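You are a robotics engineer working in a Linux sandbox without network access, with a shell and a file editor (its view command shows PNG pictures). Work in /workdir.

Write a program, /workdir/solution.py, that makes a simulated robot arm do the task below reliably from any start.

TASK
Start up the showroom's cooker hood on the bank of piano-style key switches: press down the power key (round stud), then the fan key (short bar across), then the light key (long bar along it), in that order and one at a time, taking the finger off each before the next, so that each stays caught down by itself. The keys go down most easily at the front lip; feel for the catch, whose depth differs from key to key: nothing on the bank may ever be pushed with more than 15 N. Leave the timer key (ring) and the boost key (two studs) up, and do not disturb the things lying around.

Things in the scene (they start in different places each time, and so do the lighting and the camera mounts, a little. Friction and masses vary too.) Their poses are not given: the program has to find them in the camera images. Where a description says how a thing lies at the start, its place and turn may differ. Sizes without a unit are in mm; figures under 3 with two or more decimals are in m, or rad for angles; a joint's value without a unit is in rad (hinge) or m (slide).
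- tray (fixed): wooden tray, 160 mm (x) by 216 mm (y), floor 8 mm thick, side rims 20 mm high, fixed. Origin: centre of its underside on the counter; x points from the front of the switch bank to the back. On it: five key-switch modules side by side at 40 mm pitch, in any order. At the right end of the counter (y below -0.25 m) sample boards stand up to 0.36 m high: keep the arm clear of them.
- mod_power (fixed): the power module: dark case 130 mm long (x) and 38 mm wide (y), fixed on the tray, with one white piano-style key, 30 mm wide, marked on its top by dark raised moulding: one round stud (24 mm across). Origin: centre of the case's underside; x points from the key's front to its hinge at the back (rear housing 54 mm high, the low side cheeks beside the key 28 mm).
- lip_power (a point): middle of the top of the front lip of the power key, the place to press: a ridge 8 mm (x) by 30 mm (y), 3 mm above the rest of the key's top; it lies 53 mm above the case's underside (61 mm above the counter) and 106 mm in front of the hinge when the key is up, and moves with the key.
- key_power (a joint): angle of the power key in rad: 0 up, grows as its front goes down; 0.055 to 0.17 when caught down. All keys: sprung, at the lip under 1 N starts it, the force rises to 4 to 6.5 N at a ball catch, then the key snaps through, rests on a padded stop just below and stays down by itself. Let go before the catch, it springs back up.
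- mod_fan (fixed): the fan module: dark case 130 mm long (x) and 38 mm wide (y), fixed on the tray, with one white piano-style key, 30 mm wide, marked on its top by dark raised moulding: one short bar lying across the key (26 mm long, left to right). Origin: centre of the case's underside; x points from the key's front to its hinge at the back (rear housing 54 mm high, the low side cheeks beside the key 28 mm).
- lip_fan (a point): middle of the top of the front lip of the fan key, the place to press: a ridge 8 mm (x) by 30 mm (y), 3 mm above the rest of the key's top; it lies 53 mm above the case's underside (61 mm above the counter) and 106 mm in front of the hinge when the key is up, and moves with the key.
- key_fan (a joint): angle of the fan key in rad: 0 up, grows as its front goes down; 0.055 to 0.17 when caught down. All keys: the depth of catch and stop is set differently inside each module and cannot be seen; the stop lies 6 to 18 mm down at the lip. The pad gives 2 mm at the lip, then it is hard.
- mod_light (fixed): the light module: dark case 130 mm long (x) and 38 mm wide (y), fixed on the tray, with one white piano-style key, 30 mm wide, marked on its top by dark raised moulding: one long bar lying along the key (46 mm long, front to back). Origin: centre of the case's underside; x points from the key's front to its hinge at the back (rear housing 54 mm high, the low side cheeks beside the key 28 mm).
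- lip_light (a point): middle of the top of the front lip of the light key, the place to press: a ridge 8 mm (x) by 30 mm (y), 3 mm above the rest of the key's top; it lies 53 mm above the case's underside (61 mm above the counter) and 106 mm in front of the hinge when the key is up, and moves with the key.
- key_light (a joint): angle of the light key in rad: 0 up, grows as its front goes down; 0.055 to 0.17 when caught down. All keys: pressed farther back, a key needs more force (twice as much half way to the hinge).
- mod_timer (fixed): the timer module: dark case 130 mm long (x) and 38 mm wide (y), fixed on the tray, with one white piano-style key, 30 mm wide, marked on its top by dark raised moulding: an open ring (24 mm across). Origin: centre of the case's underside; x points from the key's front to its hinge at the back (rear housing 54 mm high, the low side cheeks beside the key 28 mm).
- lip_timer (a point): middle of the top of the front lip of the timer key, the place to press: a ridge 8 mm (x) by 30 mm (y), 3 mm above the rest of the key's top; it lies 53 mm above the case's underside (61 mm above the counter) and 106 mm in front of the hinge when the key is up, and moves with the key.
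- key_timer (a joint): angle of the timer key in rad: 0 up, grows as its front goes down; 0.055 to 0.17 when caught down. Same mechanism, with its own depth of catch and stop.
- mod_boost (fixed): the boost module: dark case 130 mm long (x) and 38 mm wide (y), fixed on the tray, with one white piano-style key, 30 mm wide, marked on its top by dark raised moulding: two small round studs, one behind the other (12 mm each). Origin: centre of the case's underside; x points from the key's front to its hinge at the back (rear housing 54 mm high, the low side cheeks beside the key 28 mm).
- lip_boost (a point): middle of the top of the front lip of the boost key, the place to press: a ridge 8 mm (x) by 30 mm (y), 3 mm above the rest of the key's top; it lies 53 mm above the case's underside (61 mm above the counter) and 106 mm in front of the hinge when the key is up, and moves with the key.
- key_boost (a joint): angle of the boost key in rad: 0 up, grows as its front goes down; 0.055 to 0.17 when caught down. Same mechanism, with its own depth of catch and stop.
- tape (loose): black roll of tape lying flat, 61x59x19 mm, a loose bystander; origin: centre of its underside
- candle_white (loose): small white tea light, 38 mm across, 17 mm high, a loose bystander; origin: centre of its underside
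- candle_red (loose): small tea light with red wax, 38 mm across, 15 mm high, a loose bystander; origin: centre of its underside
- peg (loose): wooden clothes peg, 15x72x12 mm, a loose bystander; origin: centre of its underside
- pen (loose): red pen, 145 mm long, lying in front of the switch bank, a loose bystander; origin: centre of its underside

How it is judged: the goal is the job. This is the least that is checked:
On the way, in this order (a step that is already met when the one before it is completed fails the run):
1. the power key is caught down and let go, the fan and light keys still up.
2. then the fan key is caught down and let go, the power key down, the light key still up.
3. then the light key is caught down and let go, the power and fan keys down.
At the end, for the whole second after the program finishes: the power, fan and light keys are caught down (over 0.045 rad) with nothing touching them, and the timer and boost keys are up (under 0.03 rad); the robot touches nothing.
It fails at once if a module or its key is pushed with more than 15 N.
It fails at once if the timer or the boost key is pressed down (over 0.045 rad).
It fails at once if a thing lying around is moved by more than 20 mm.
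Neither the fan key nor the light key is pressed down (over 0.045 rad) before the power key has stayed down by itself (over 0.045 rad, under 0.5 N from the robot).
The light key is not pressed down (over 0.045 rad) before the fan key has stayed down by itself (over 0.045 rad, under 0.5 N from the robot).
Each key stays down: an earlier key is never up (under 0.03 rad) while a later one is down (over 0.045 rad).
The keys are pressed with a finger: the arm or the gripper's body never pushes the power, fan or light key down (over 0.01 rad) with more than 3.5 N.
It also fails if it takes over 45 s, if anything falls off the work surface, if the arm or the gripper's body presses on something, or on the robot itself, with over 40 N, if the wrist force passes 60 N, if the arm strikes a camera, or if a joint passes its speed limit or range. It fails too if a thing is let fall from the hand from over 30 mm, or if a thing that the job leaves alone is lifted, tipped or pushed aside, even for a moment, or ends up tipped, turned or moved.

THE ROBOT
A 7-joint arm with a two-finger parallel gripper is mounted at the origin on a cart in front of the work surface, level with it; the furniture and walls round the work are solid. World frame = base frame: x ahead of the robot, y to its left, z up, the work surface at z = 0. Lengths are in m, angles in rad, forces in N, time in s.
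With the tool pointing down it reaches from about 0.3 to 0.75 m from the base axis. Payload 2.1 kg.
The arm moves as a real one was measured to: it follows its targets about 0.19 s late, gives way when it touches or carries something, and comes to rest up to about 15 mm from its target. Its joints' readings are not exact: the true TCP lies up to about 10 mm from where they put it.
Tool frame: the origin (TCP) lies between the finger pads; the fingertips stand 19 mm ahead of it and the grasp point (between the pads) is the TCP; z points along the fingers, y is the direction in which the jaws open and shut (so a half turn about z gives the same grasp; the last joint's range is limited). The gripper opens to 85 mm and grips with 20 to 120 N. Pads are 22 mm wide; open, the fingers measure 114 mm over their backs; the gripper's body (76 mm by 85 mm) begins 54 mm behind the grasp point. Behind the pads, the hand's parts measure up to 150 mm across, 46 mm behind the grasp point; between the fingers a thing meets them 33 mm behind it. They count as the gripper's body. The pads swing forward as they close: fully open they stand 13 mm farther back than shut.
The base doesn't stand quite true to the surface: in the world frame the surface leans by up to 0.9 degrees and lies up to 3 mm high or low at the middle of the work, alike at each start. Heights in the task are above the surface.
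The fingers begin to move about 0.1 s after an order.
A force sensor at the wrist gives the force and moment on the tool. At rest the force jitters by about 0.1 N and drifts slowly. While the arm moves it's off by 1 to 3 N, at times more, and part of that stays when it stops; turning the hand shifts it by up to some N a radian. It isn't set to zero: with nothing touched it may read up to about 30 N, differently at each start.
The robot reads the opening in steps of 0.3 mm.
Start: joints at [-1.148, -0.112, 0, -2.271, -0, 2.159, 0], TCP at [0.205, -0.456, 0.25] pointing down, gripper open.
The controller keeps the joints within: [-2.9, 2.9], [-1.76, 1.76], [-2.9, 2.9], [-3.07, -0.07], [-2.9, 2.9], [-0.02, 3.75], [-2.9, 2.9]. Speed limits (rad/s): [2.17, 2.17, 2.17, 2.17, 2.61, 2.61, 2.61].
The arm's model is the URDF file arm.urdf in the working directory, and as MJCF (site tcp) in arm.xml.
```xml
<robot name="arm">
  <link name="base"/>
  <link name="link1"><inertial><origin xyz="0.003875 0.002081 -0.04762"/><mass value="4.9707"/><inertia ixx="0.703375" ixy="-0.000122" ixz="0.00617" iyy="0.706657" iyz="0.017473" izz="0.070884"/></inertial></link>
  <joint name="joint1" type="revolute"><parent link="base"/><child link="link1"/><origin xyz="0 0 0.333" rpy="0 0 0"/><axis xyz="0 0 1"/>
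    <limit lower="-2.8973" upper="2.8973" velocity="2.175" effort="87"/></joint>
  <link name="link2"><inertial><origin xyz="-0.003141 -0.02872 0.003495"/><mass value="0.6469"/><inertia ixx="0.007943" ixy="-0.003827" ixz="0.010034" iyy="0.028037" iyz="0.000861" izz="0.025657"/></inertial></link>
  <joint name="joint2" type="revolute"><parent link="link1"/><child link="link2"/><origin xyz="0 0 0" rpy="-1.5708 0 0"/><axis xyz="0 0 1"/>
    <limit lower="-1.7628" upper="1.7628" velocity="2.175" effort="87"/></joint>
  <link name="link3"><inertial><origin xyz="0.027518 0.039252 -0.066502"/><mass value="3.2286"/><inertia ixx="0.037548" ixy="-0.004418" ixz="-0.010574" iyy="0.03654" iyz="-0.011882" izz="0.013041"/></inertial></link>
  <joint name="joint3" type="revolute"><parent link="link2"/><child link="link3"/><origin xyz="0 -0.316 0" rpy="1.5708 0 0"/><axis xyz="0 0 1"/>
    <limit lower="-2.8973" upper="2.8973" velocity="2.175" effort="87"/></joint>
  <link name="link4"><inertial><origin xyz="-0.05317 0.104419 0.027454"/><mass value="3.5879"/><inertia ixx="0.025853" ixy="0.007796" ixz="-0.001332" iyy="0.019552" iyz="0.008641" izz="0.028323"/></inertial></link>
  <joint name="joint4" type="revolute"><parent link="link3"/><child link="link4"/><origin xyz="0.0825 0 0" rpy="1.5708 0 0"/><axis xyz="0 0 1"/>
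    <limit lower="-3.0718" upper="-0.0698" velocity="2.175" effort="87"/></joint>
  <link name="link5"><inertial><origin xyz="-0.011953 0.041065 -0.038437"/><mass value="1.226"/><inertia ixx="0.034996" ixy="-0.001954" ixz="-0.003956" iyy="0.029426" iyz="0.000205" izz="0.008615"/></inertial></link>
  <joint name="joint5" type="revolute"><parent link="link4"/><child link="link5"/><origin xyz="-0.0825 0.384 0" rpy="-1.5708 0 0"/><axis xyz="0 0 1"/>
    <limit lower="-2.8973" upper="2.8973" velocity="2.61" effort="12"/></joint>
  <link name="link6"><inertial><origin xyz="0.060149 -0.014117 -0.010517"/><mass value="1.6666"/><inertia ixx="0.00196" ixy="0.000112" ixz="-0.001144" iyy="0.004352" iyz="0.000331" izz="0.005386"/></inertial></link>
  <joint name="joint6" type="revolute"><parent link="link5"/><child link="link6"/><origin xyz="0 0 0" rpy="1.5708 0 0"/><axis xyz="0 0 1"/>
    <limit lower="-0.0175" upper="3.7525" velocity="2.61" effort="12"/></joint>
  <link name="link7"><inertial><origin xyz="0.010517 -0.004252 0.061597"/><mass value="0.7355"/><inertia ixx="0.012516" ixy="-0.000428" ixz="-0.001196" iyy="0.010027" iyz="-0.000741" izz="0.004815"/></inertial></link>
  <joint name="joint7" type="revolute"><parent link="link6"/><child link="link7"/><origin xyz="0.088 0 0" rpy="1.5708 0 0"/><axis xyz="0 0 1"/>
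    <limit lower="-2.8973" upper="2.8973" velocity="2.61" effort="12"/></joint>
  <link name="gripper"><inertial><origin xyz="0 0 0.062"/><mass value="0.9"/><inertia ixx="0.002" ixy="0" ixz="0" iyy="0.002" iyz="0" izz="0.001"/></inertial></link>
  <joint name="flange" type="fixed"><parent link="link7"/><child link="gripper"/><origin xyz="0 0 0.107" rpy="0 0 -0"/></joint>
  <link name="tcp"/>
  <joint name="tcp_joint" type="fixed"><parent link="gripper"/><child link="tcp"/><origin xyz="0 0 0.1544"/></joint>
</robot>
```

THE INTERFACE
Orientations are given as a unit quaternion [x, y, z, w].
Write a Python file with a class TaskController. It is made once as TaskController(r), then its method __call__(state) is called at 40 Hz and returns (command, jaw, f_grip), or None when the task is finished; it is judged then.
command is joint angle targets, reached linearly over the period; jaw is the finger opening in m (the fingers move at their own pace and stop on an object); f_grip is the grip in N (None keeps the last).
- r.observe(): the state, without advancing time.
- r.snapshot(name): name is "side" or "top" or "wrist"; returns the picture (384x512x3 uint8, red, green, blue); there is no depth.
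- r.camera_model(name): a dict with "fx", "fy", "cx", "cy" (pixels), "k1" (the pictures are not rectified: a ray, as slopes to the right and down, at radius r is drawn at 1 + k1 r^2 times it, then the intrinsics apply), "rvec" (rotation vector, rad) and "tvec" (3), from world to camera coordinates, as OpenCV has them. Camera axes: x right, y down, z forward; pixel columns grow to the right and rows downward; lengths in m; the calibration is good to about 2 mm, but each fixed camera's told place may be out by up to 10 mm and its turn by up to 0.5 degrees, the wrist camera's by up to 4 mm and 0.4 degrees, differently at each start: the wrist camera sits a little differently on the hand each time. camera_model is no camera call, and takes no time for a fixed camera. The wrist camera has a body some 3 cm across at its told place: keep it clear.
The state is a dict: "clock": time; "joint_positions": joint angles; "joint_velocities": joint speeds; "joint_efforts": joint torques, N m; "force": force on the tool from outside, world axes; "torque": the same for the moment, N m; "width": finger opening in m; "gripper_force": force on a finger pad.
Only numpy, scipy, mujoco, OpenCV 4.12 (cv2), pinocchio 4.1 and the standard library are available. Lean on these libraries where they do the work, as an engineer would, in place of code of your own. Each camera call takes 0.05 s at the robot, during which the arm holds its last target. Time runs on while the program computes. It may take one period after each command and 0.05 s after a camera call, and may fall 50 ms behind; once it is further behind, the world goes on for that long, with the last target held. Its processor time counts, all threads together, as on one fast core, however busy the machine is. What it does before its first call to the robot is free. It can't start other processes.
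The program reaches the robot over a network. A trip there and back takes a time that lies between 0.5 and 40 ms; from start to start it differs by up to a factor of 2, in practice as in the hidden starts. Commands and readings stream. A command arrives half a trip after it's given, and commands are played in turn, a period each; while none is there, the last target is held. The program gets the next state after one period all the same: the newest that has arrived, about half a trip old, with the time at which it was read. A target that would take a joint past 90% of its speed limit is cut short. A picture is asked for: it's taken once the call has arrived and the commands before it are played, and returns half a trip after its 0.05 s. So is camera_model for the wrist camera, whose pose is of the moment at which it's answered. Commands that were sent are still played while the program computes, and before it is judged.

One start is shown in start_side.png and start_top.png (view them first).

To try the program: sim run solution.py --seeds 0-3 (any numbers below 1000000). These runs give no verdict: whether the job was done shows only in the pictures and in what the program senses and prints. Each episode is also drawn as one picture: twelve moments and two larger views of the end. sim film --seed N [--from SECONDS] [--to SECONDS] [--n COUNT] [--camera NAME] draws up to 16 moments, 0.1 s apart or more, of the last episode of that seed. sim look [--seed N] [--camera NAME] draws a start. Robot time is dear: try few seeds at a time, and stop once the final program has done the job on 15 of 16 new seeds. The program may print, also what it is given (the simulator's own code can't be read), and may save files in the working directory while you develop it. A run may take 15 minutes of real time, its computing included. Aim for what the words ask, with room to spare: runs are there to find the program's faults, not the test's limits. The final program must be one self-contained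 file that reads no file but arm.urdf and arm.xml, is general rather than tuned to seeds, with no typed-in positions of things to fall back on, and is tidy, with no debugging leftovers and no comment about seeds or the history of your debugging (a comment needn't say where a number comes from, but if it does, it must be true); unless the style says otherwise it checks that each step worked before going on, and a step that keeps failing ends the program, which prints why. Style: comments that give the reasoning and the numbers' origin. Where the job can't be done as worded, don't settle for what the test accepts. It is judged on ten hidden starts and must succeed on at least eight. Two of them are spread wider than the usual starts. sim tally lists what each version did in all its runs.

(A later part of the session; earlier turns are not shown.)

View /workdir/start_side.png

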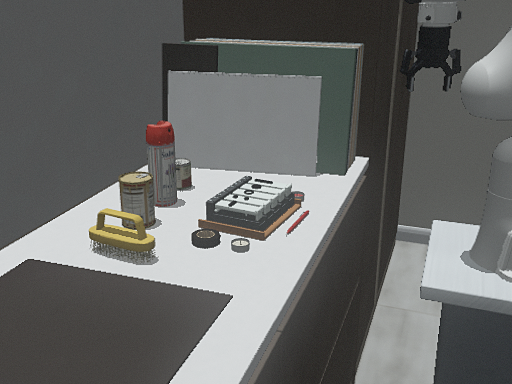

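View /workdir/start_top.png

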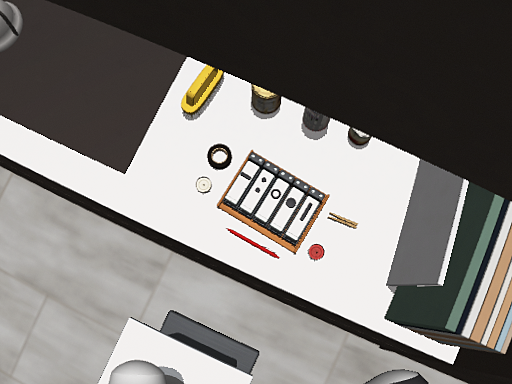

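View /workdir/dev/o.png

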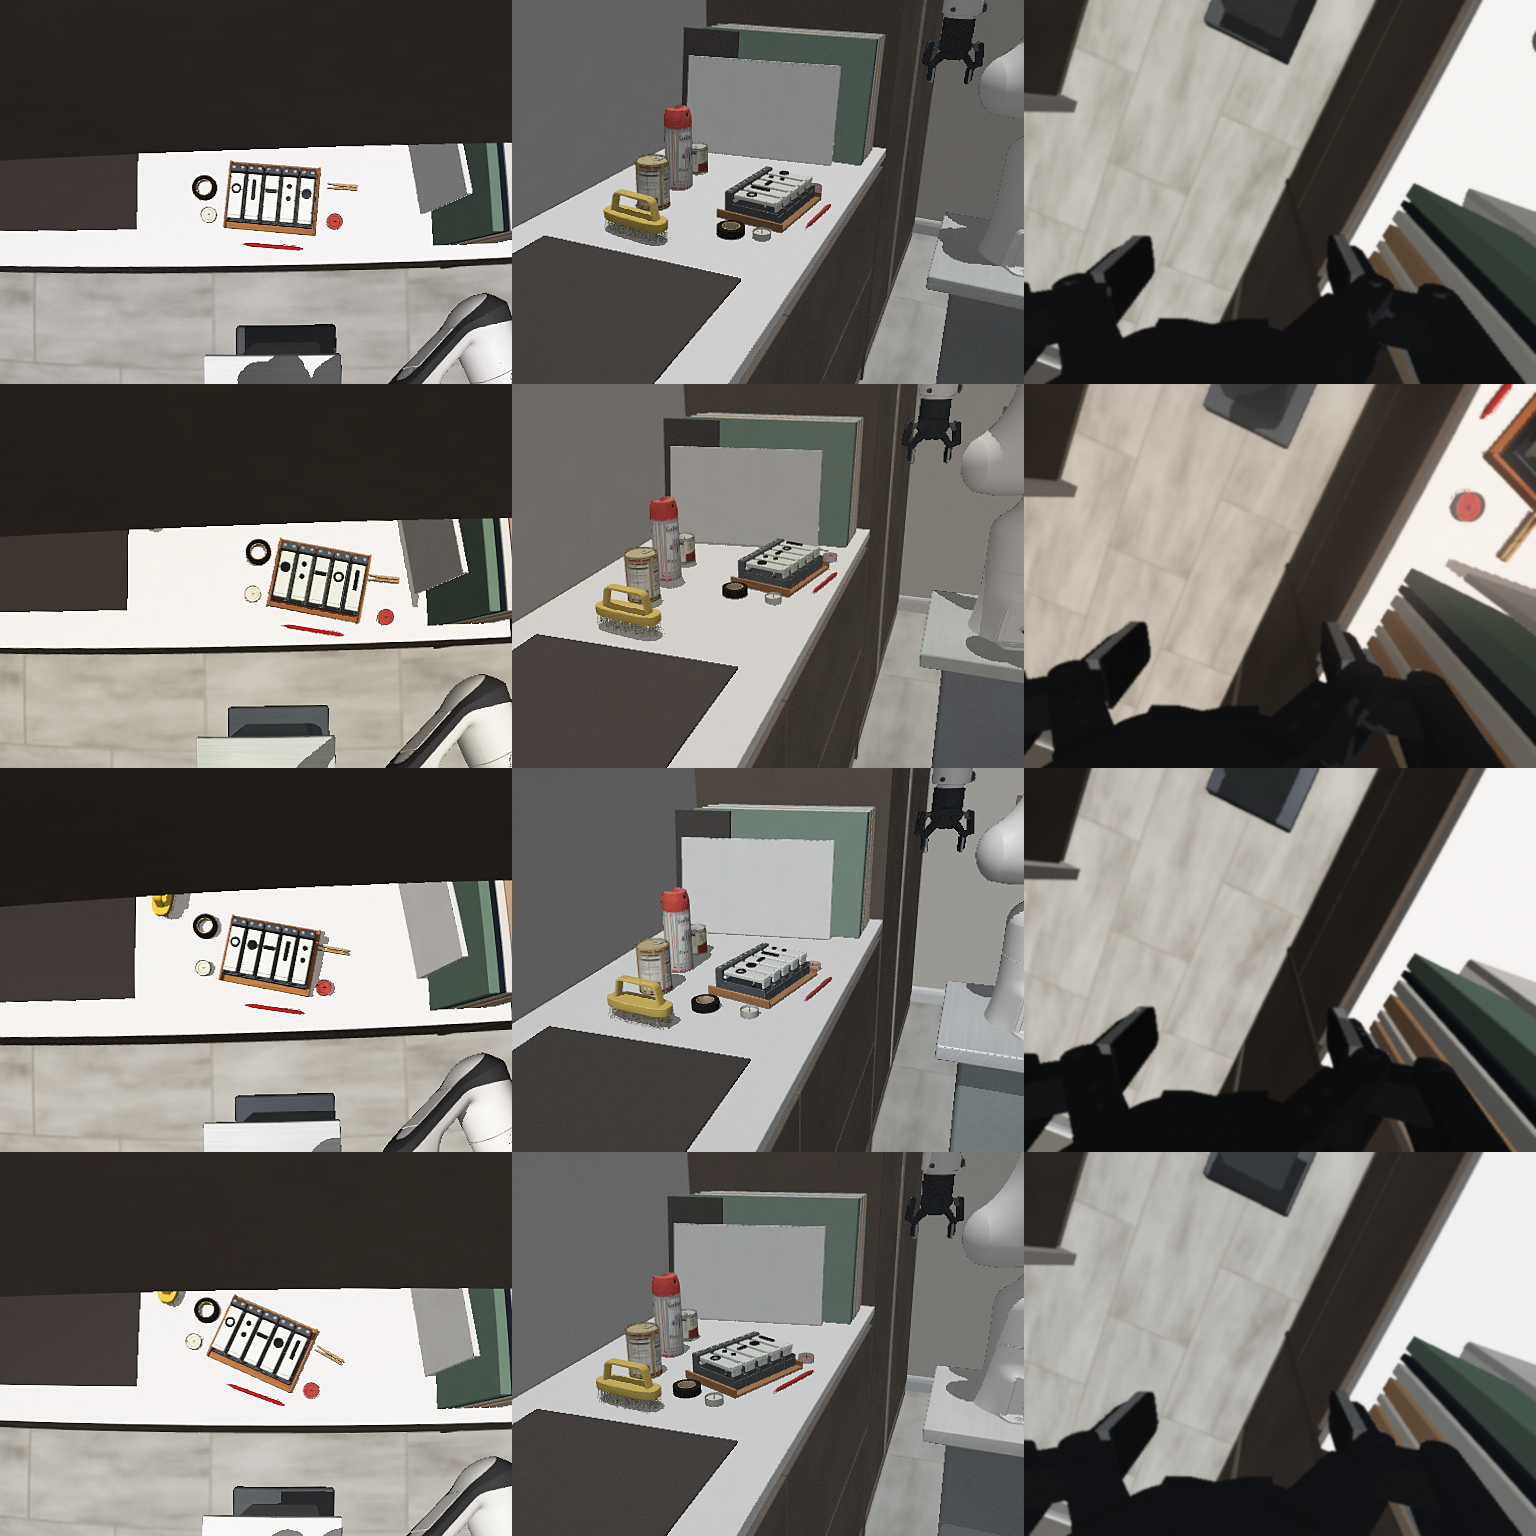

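```bash
cd /workdir; for s in $(seq 10 33); do sim look --seed $s --camera top; done | awk '{print $2}' > dev/l.txt; python - <<'E'
import cv2,numpy as np
im=[cv2.resize(cv2.imread(l.strip()),(384,288),interpolation=cv2.INTER_AREA) for l in open('dev/l.txt')]
cv2.imwrite('dev/o.png',np.vstack([np.hstack(im[i:i+4]) for i in range(0,24,4)]))
E
```

View /workdir/dev/o.png

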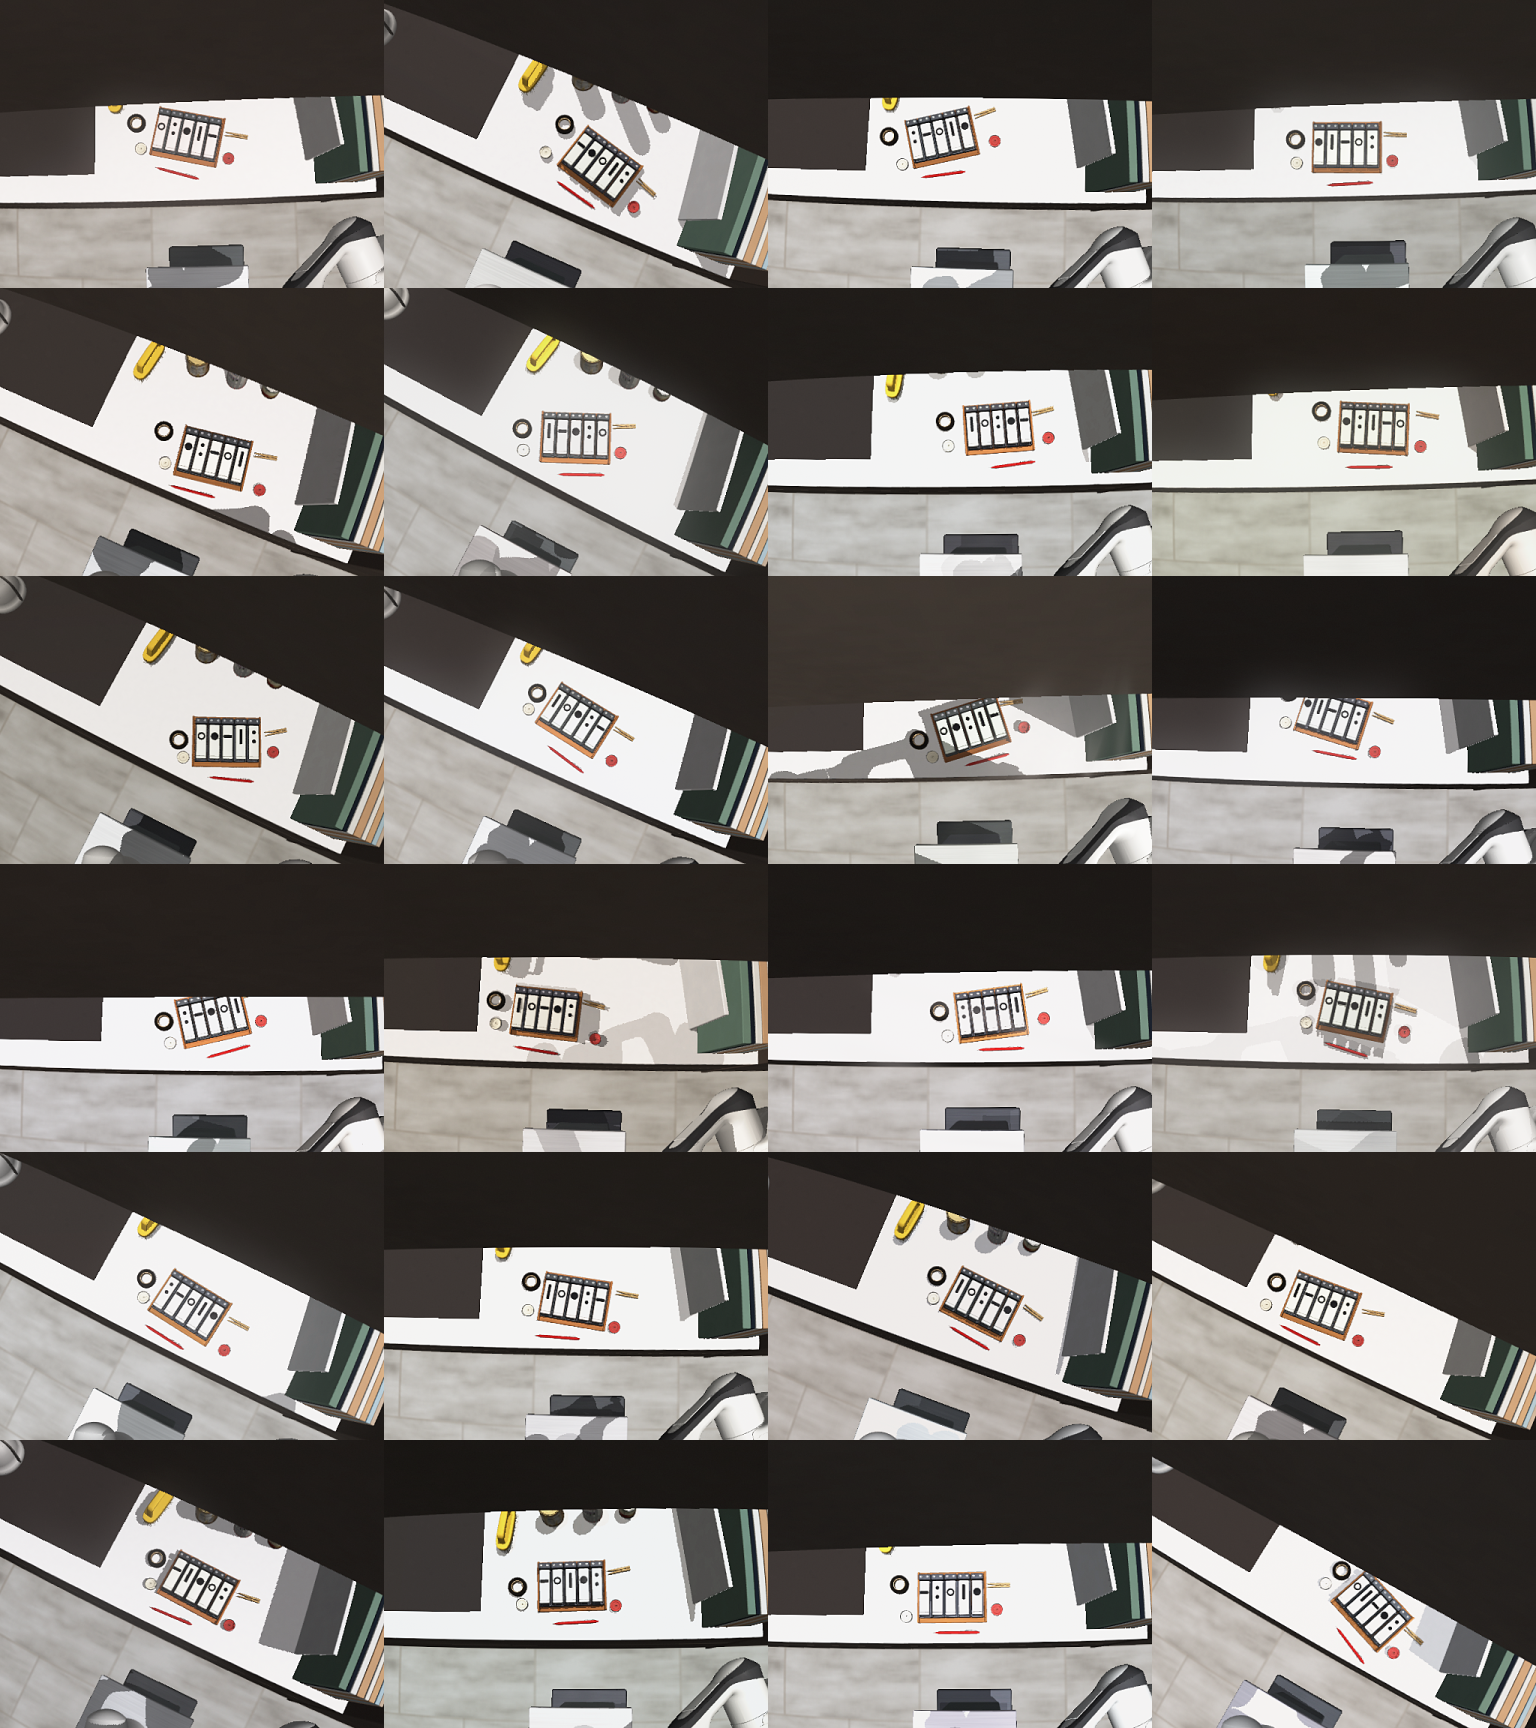

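```bash
cd /workdir; cat > dev/common.py <<'E'
import numpy as np, cv2, pickle, time, mujoco
from scipy.spatial.transform import Rotation
DT=.025
def rz(a): return Rotation.from_euler('z',a).as_matrix()
def down(yaw): return rz(yaw)@np.diag([1.,-1,-1])
class Kin:
    def __init__(s):
        s.m=mujoco.MjModel.from_xml_path('arm.xml'); s.d=mujoco.MjData(s.m)
    def fk(s,q):
        s.d.qpos[:]=q; mujoco.mj_kinematics(s.m,s.d)
        return s.d.site_xpos[0].copy(), s.d.site_xmat[0].reshape(3,3).copy()
    def jac(s,q):
        s.fk(q); mujoco.mj_comPos(s.m,s.d); J=np.zeros((6,7)); mujoco.mj_jacSite(s.m,s.d,J[:3],J[3:],0); return J
    def ik(s,p,R,q):
        q=q.copy()
        for _ in range(4):
            pp,RR=s.fk(q); J=np.vstack([s.jac(q),np.eye(7)[2]])
            e=np.r_[p-pp,Rotation.from_matrix(R@RR.T).as_rotvec(),-q[2]]
            q+=np.linalg.solve(J,e)
        return q
def project(k,P):
    K=np.array([[k['fx'],0,k['cx']],[0,k['fy'],k['cy']],[0,0,1]])
    c=P@cv2.Rodrigues(np.asarray(k['rvec'],float))[0].T+k['tvec']; n=c[...,:2]/c[...,2:]
    n=n*(1+k['k1']*(n**2).sum(-1,keepdims=True))
    return n*[k['fx'],k['fy']]+[k['cx'],k['cy']]
def coarse(img,k):
    s=.002
    X,Y=np.meshgrid(np.arange(.2,.85,s),np.arange(-.4,.4,s),indexing='ij')
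    g=cv2.remap(img,project(k,np.stack([X,Y,0*X+.058],-1)).astype('f4'),None,cv2.INTER_LINEAR).astype('f4').min(2)
    best=(-1,)
    u,v=np.meshgrid(np.arange(-60,61)*s,np.arange(-60,61)*s,indexing='ij')
    for yaw in np.radians(np.arange(-60,61,2.5)):
        x=np.cos(yaw)*u+np.sin(yaw)*v+.04; y=-np.sin(yaw)*u+np.cos(yaw)*v
        m=(x>-.02)&(x<.11)&(abs(y)<.104)
        t=((x>-.004)&(x<.1)&(abs((y+.02)%.04-.02)<.015)&(abs(y)<.1)).astype('f4')
        t=(t-t[m].mean())*m
        r=cv2.matchTemplate(g,t.astype('f4'),cv2.TM_CCORR)/np.abs(t).sum()
        _,mx,_,(j,i)=cv2.minMaxLoc(r)
        if mx>best[0]: best=(mx,np.array([X[i+60,j+60],Y[i+60,j+60],.061])-rz(yaw)@[.04,0,0],yaw)
    return best
E
python - <<'E'
import sys;sys.path.insert(0,'dev')
from common import *
import glob
for f in sorted(glob.glob('dev/p0_*.pkl')):
    d=pickle.load(open(f,'rb'));t=time.time();print(coarse(d['top'],d['top_m']),time.time()-t)
E
cat dev/common.py > dev/probe1.py; cat >> dev/probe1.py <<'E'
class TaskController:
    def __init__(s,r):
        s.r=r; s.k=Kin(); s.log=[]; s.pics=[]; s.g=s.run(); s.tag=''
    def __call__(s,st):
        s.st=st
        try: next(s.g)
        except StopIteration:
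            pickle.dump((s.log,s.pics),open('/workdir/dev/p1_%d.pkl'%time.time_ns(),'wb')); return None
        s.log.append(dict(st,q=s.q.copy(),tag=s.tag))
        return s.q,0.,40.
    def go(s,p,yaw,T):
        p0,y0=s.p.copy(),s.yaw;n=int(T/DT)
        for i in range(1,n+1):
            t=i/n;a=t**3*(10-15*t+6*t*t)
            s.p=p0+a*(p-p0);s.yaw=y0+a*(yaw-y0);s.q=s.k.ik(s.p,down(s.yaw),s.q);yield
    def wait(s,T):
        for i in range(int(T/DT)): yield
    def snap(s,c='wrist'):
        s.pics.append((s.r.snapshot(c),s.r.camera_model(c),s.st))
    def run(s):
        s.q=s.st['joint_positions'].copy();s.p,R=s.k.fk(s.q);s.yaw=np.arctan2(R[1,0],R[0,0])
        s.snap('top'); sc,o,yaw=coarse(*s.pics[0][:2]);print(sc,o,yaw)
        yield
        yield from s.go(np.array([.27,-.17,.26]),-.5,1.6)
        yield from s.go(o+rz(yaw)@[.07,0,.11],yaw,1.8)
        yield from s.wait(1.); s.snap()
        yield from s.go(o+rz(yaw)@[.07,0,.06],yaw,1.)
        yield from s.wait(1.); s.snap()
        yield from s.go(o+rz(yaw)@[.0,0,.06],yaw,1.)
        yield from s.wait(1.); s.snap()
        # slow free-air descent and return
        p0=s.p.copy()
        yield from s.go(p0+[0,0,.05],yaw,1.)
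        yield from s.wait(.6)
        for i in range(160):
            s.p[2]-=.012*DT; s.q=s.k.ik(s.p,down(s.yaw),s.q);yield
        yield from s.wait(1.)
E
sim run dev/probe1.py --seeds 22
```

```text
(73.2397232055664, array([ 0.46234221, -0.00877895,  0.061     ]), np.float64(-0.1308996938995747)) 0.14926671981811523
(70.77234649658203, array([ 0.44494816, -0.10934242,  0.061     ]), np.float64(-0.2181661564992912)) 0.11812806129455566
(75.8420181274414, array([0.49494816, 0.00465758, 0.061     ]), np.float64(-0.2181661564992912)) 0.13652396202087402
(69.74781799316406, array([0.50574769, 0.04490473, 0.061     ]), np.float64(-0.4363323129985824)) 0.13785362243652344
seed 22: ran (16.61 s, 0.08 s of it while the program computed)
  peaks (forces smoothed over 0.04 s; joint_speed as a share of its limit): {'wrist_N': 1.2, 'joint_speed': 0.42}
  printed:
    72.86040496826172 [ 0.47294816 -0.05465758  0.061     ] 0.2181661564992912
seed 22 drawn, picture: /workdir/pics/film_5_22.png
1 run
```

View /workdir/pics/film_5_22.png

```bash
cd /workdir; cat > dev/plot.py <<'E'
import numpy as np, cv2
def plot(t,panels,W=1500,H=230):
    out=[]
    cols=[(0,0,220),(0,150,0),(220,0,0),(0,0,0),(180,0,180),(0,160,200),(150,150,0)]
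    for name,ys in panels:
        ys=np.asarray(ys).reshape(len(t),-1); im=np.full((H,W,3),255,np.uint8)
        lo,hi=np.nanmin(ys),np.nanmax(ys); hi+=1e-9
        X=lambda a:60+(a-t[0])/(t[-1]-t[0])*(W-70); Y=lambda a:H-15-(a-lo)/(hi-lo)*(H-30)
        st=10**np.floor(np.log10((hi-lo)/2.5)); st*=(1 if (hi-lo)/st<10 else 2)
        for v in np.arange(np.ceil(lo/st)*st,hi,st):
            cv2.line(im,(60,int(Y(v))),(W,int(Y(v))),(220,)*3); cv2.putText(im,'%.4g'%v,(2,int(Y(v))+4),0,.4,(0,0,0))
        for v in np.arange(np.ceil(t[0]),t[-1],1):
            cv2.line(im,(int(X(v)),0),(int(X(v)),H),(220,)*3); cv2.putText(im,'%d'%v,(int(X(v)),H-2),0,.4,(0,0,0))
        for y,c in zip(ys.T,cols): cv2.polylines(im,[(np.c_[X(t),Y(y)]*16).astype('i4')],False,c,1,cv2.LINE_AA,4)
        cv2.putText(im,name,(70,14),0,.5,(0,0,0)); out.append(im)
    return np.vstack(out)
E
cat > dev/a1.py <<'E'
import sys;sys.path.insert(0,'dev')
from common import *
from plot import plot
import glob
log,pics=pickle.load(open(sorted(glob.glob('dev/p1_*'))[-1],'rb'))
k=Kin();t=np.array([l['clock'] for l in log])
P=np.array([k.fk(l['joint_positions'])[0] for l in log]);C=np.array([k.fk(l['q'])[0] for l in log]);F=np.array([l['force'] for l in log])
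cv2.imwrite('dev/o.png',plot(t,[('z',np.c_[P[:,2],C[:,2]]*1e3),('err',np.clip((P-C)*1e3,-20,20)),('F',F-F[0]),('qerr',np.clip(np.array([l['joint_positions']-l['q'] for l in log]),-.04,.04))]))
cv2.imwrite('dev/o2.png',np.vstack([np.hstack([cv2.resize(p[0],None,fx=1.6,fy=1.6)[...,::-1] for p in pics[i:i+2]]) for i in (0,2)]))
for p in pics[1:]:
    pp,R=k.fk(p[2]['joint_positions']);Rc=cv2.Rodrigues(p[1]['rvec'])[0];print(pp,R.T@(-Rc.T@p[1]['tvec']-pp))
E
python dev/a1.py
```

View /workdir/dev/o.png

View /workdir/dev/o2.png

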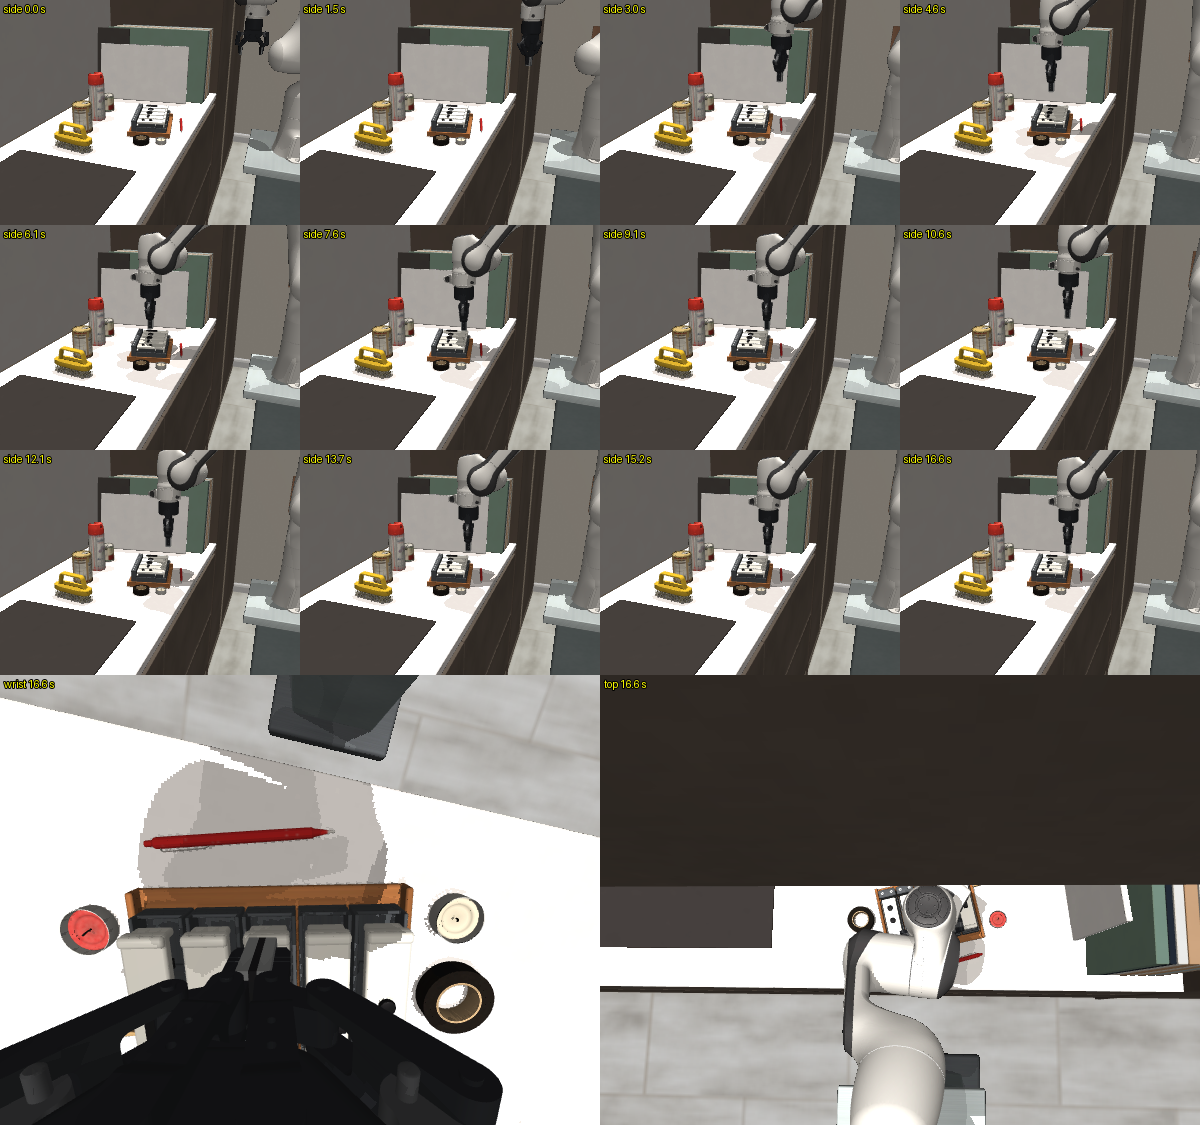

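```text
[ 0.53658115 -0.03821749  0.16808678] [-0.06630256 -0.02024009 -0.12365288]
[ 0.53979703 -0.03826962  0.11921235] [-0.06630355 -0.0202408  -0.1236506 ]
[ 0.47555989 -0.05229268  0.11578268] [-0.06630484 -0.02023701 -0.12365033]
```

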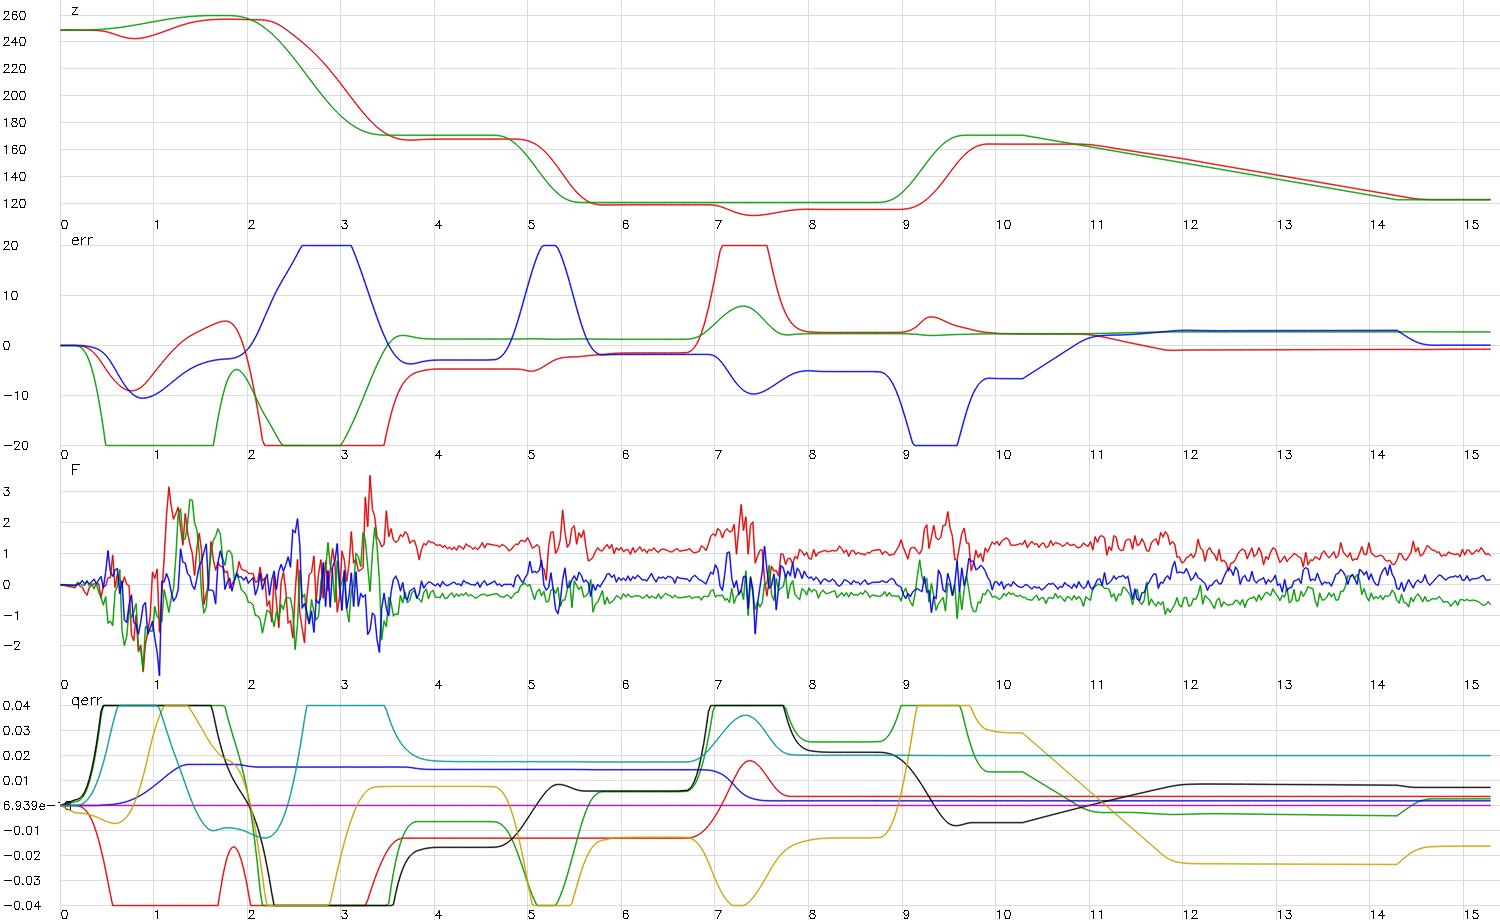

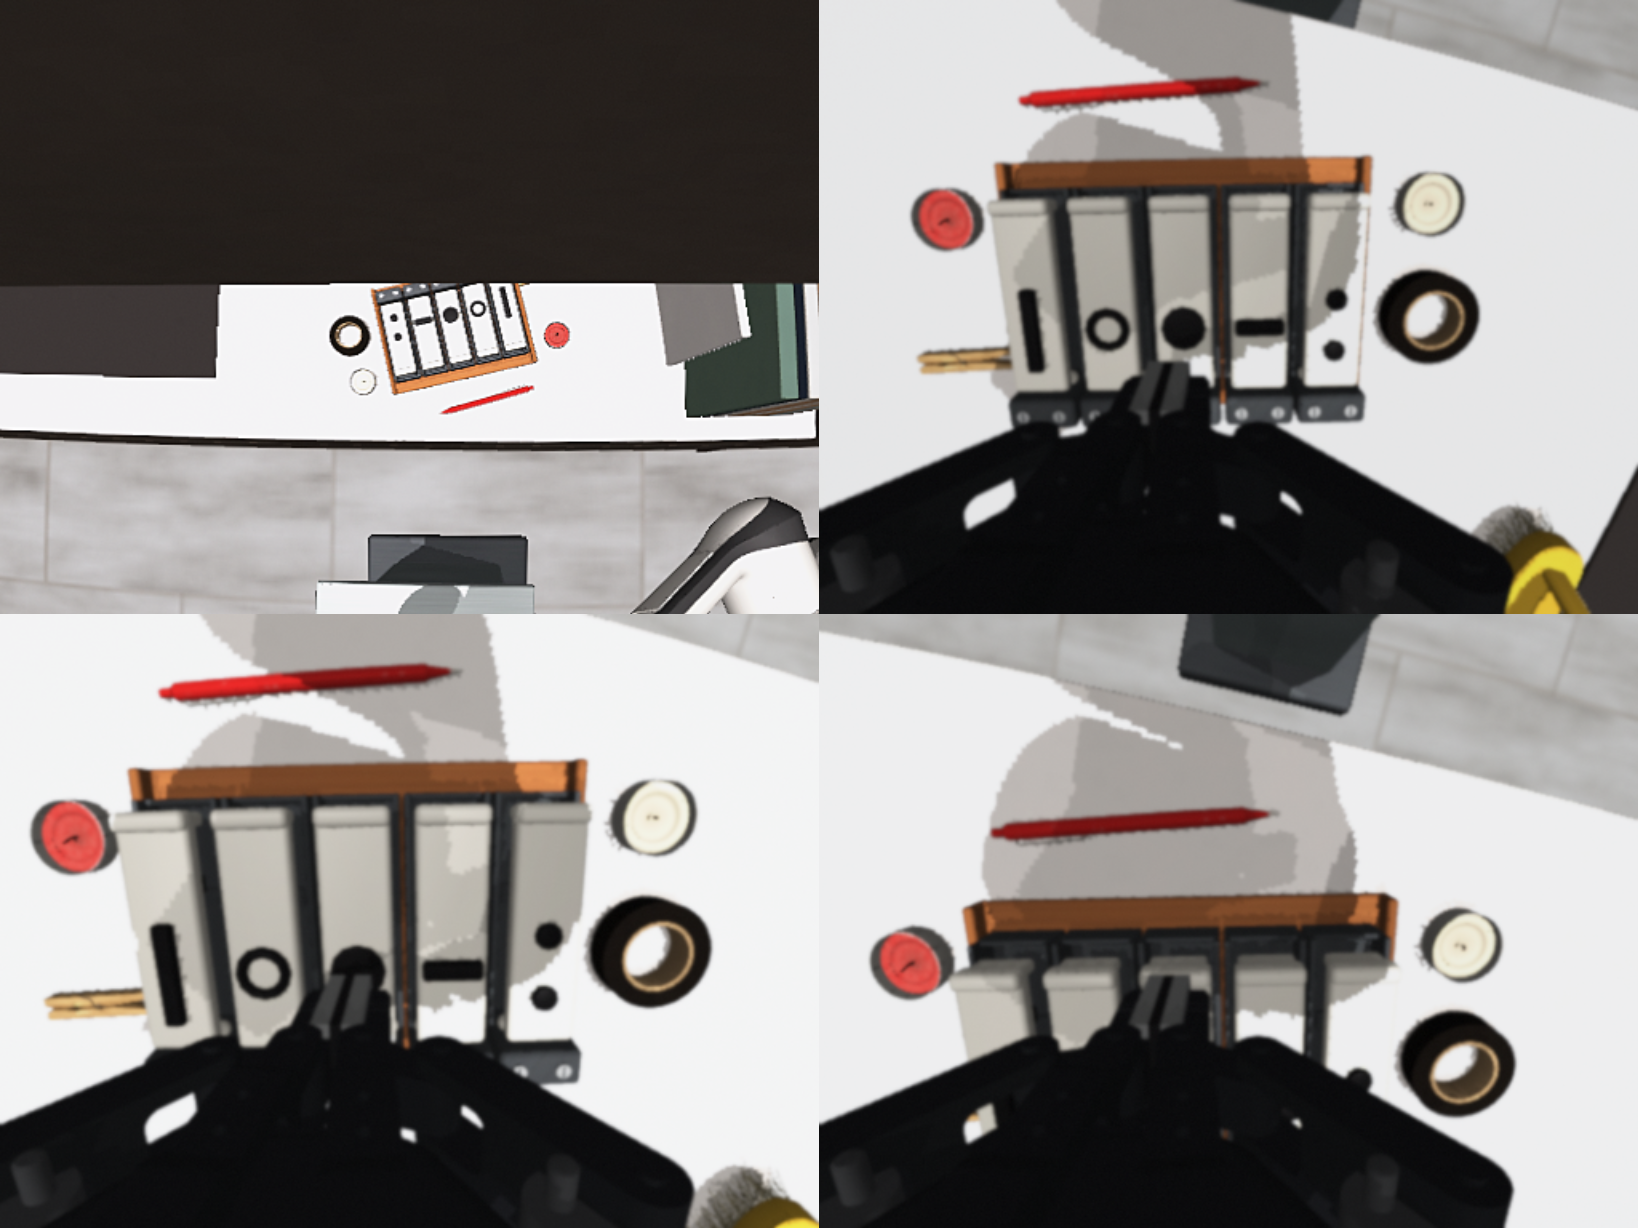

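```bash
cd /workdir; cat > dev/a2.py <<'E'
import sys;sys.path.insert(0,'dev')
from common import *
import glob
log,pics=pickle.load(open(sorted(glob.glob('dev/p1_*'))[-1],'rb'))
o=np.array([ 0.47294816,-0.05465758,0.058]);yaw=.218
out=[]
for img,k,st in pics[1:3]:
    s=.00025
    x,y=np.meshgrid(np.arange(.13,-.04,-s),np.arange(.13,-.13,-s),indexing='ij')
    P=np.stack([x,y,0*x],-1)@rz(yaw).T+o
    im=cv2.remap(img,project(k,P).astype('f4'),None,cv2.INTER_CUBIC)[...,::-1].copy()
    g=im.max(2); n,l,stt,c=cv2.connectedComponentsWithStats((g<80).astype('u1'))
    for a,b in zip(stt,c):
        if 500<a[4]<20000: print(np.round([130-b[1]/4,130-b[0]/4,a[3]/4,a[2]/4,a[4]/16],1))
    print()
    for v in range(0,im.shape[0],40): im[v,::4]=(0,255,0)
    for v in range(0,im.shape[1],40): im[::4,v]=(0,255,0)
    out.append(im)
cv2.imwrite('dev/o.png',np.vstack(out))
im=pics[1][0][190:290,180:280,::-1]
cv2.imwrite('dev/o2.png',cv2.resize((255*(im/255.)**.5).astype('u1'),None,fx=8,fy=8,interpolation=cv2.INTER_CUBIC))
k=Kin();p,R=k.fk(pics[1][2]['joint_positions'])
print(project(pics[1][1],np.array([[-.011,0,.019],[-.011,.007,.019],[-.011,-.007,.019],[-.011,0,-.019]])@R.T+p))
E
python dev/a2.py
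```

View /workdir/dev/o.png

View /workdir/dev/o2.png

```text
[ 75.7 -80.8  46.8   9.8 419.6]
[ 68.5 117.2  51.   25.5 706.9]
[89.4 82.  10.5 10.5 84.2]
[ 75.6   1.1  23.5  23.2 415.2]
[ 75.4 -39.8  23.2  23.5 263.9]
[ 75.6  41.7   9.5  26.8 237.6]
[60.7 81.8 11.  10.8 95.5]
[  14.5 -102.7   25.2    9.2   77.1]
[ 10.2 112.9  24.8  10.   59.2]

[ 76.  -80.4  47.2  10.  450.6]
[ 66.2 115.   50.   28.8 758.7]
[89.3 83.  10.8 11.  91.5]
[ 75.6 -39.1  23.5  23.5 266.5]
[ 60.9  83.2  11.5  11.5 105.2]
[ 16.3 -97.8  25.5   8.8  66.9]
[ 11.  109.6  24.5  10.2  76.2]

[[214.53812082 220.66987065]
 [201.34530827 220.65412736]
 [227.75168643 220.67997446]
 [202.51762492 254.90256102]]
```

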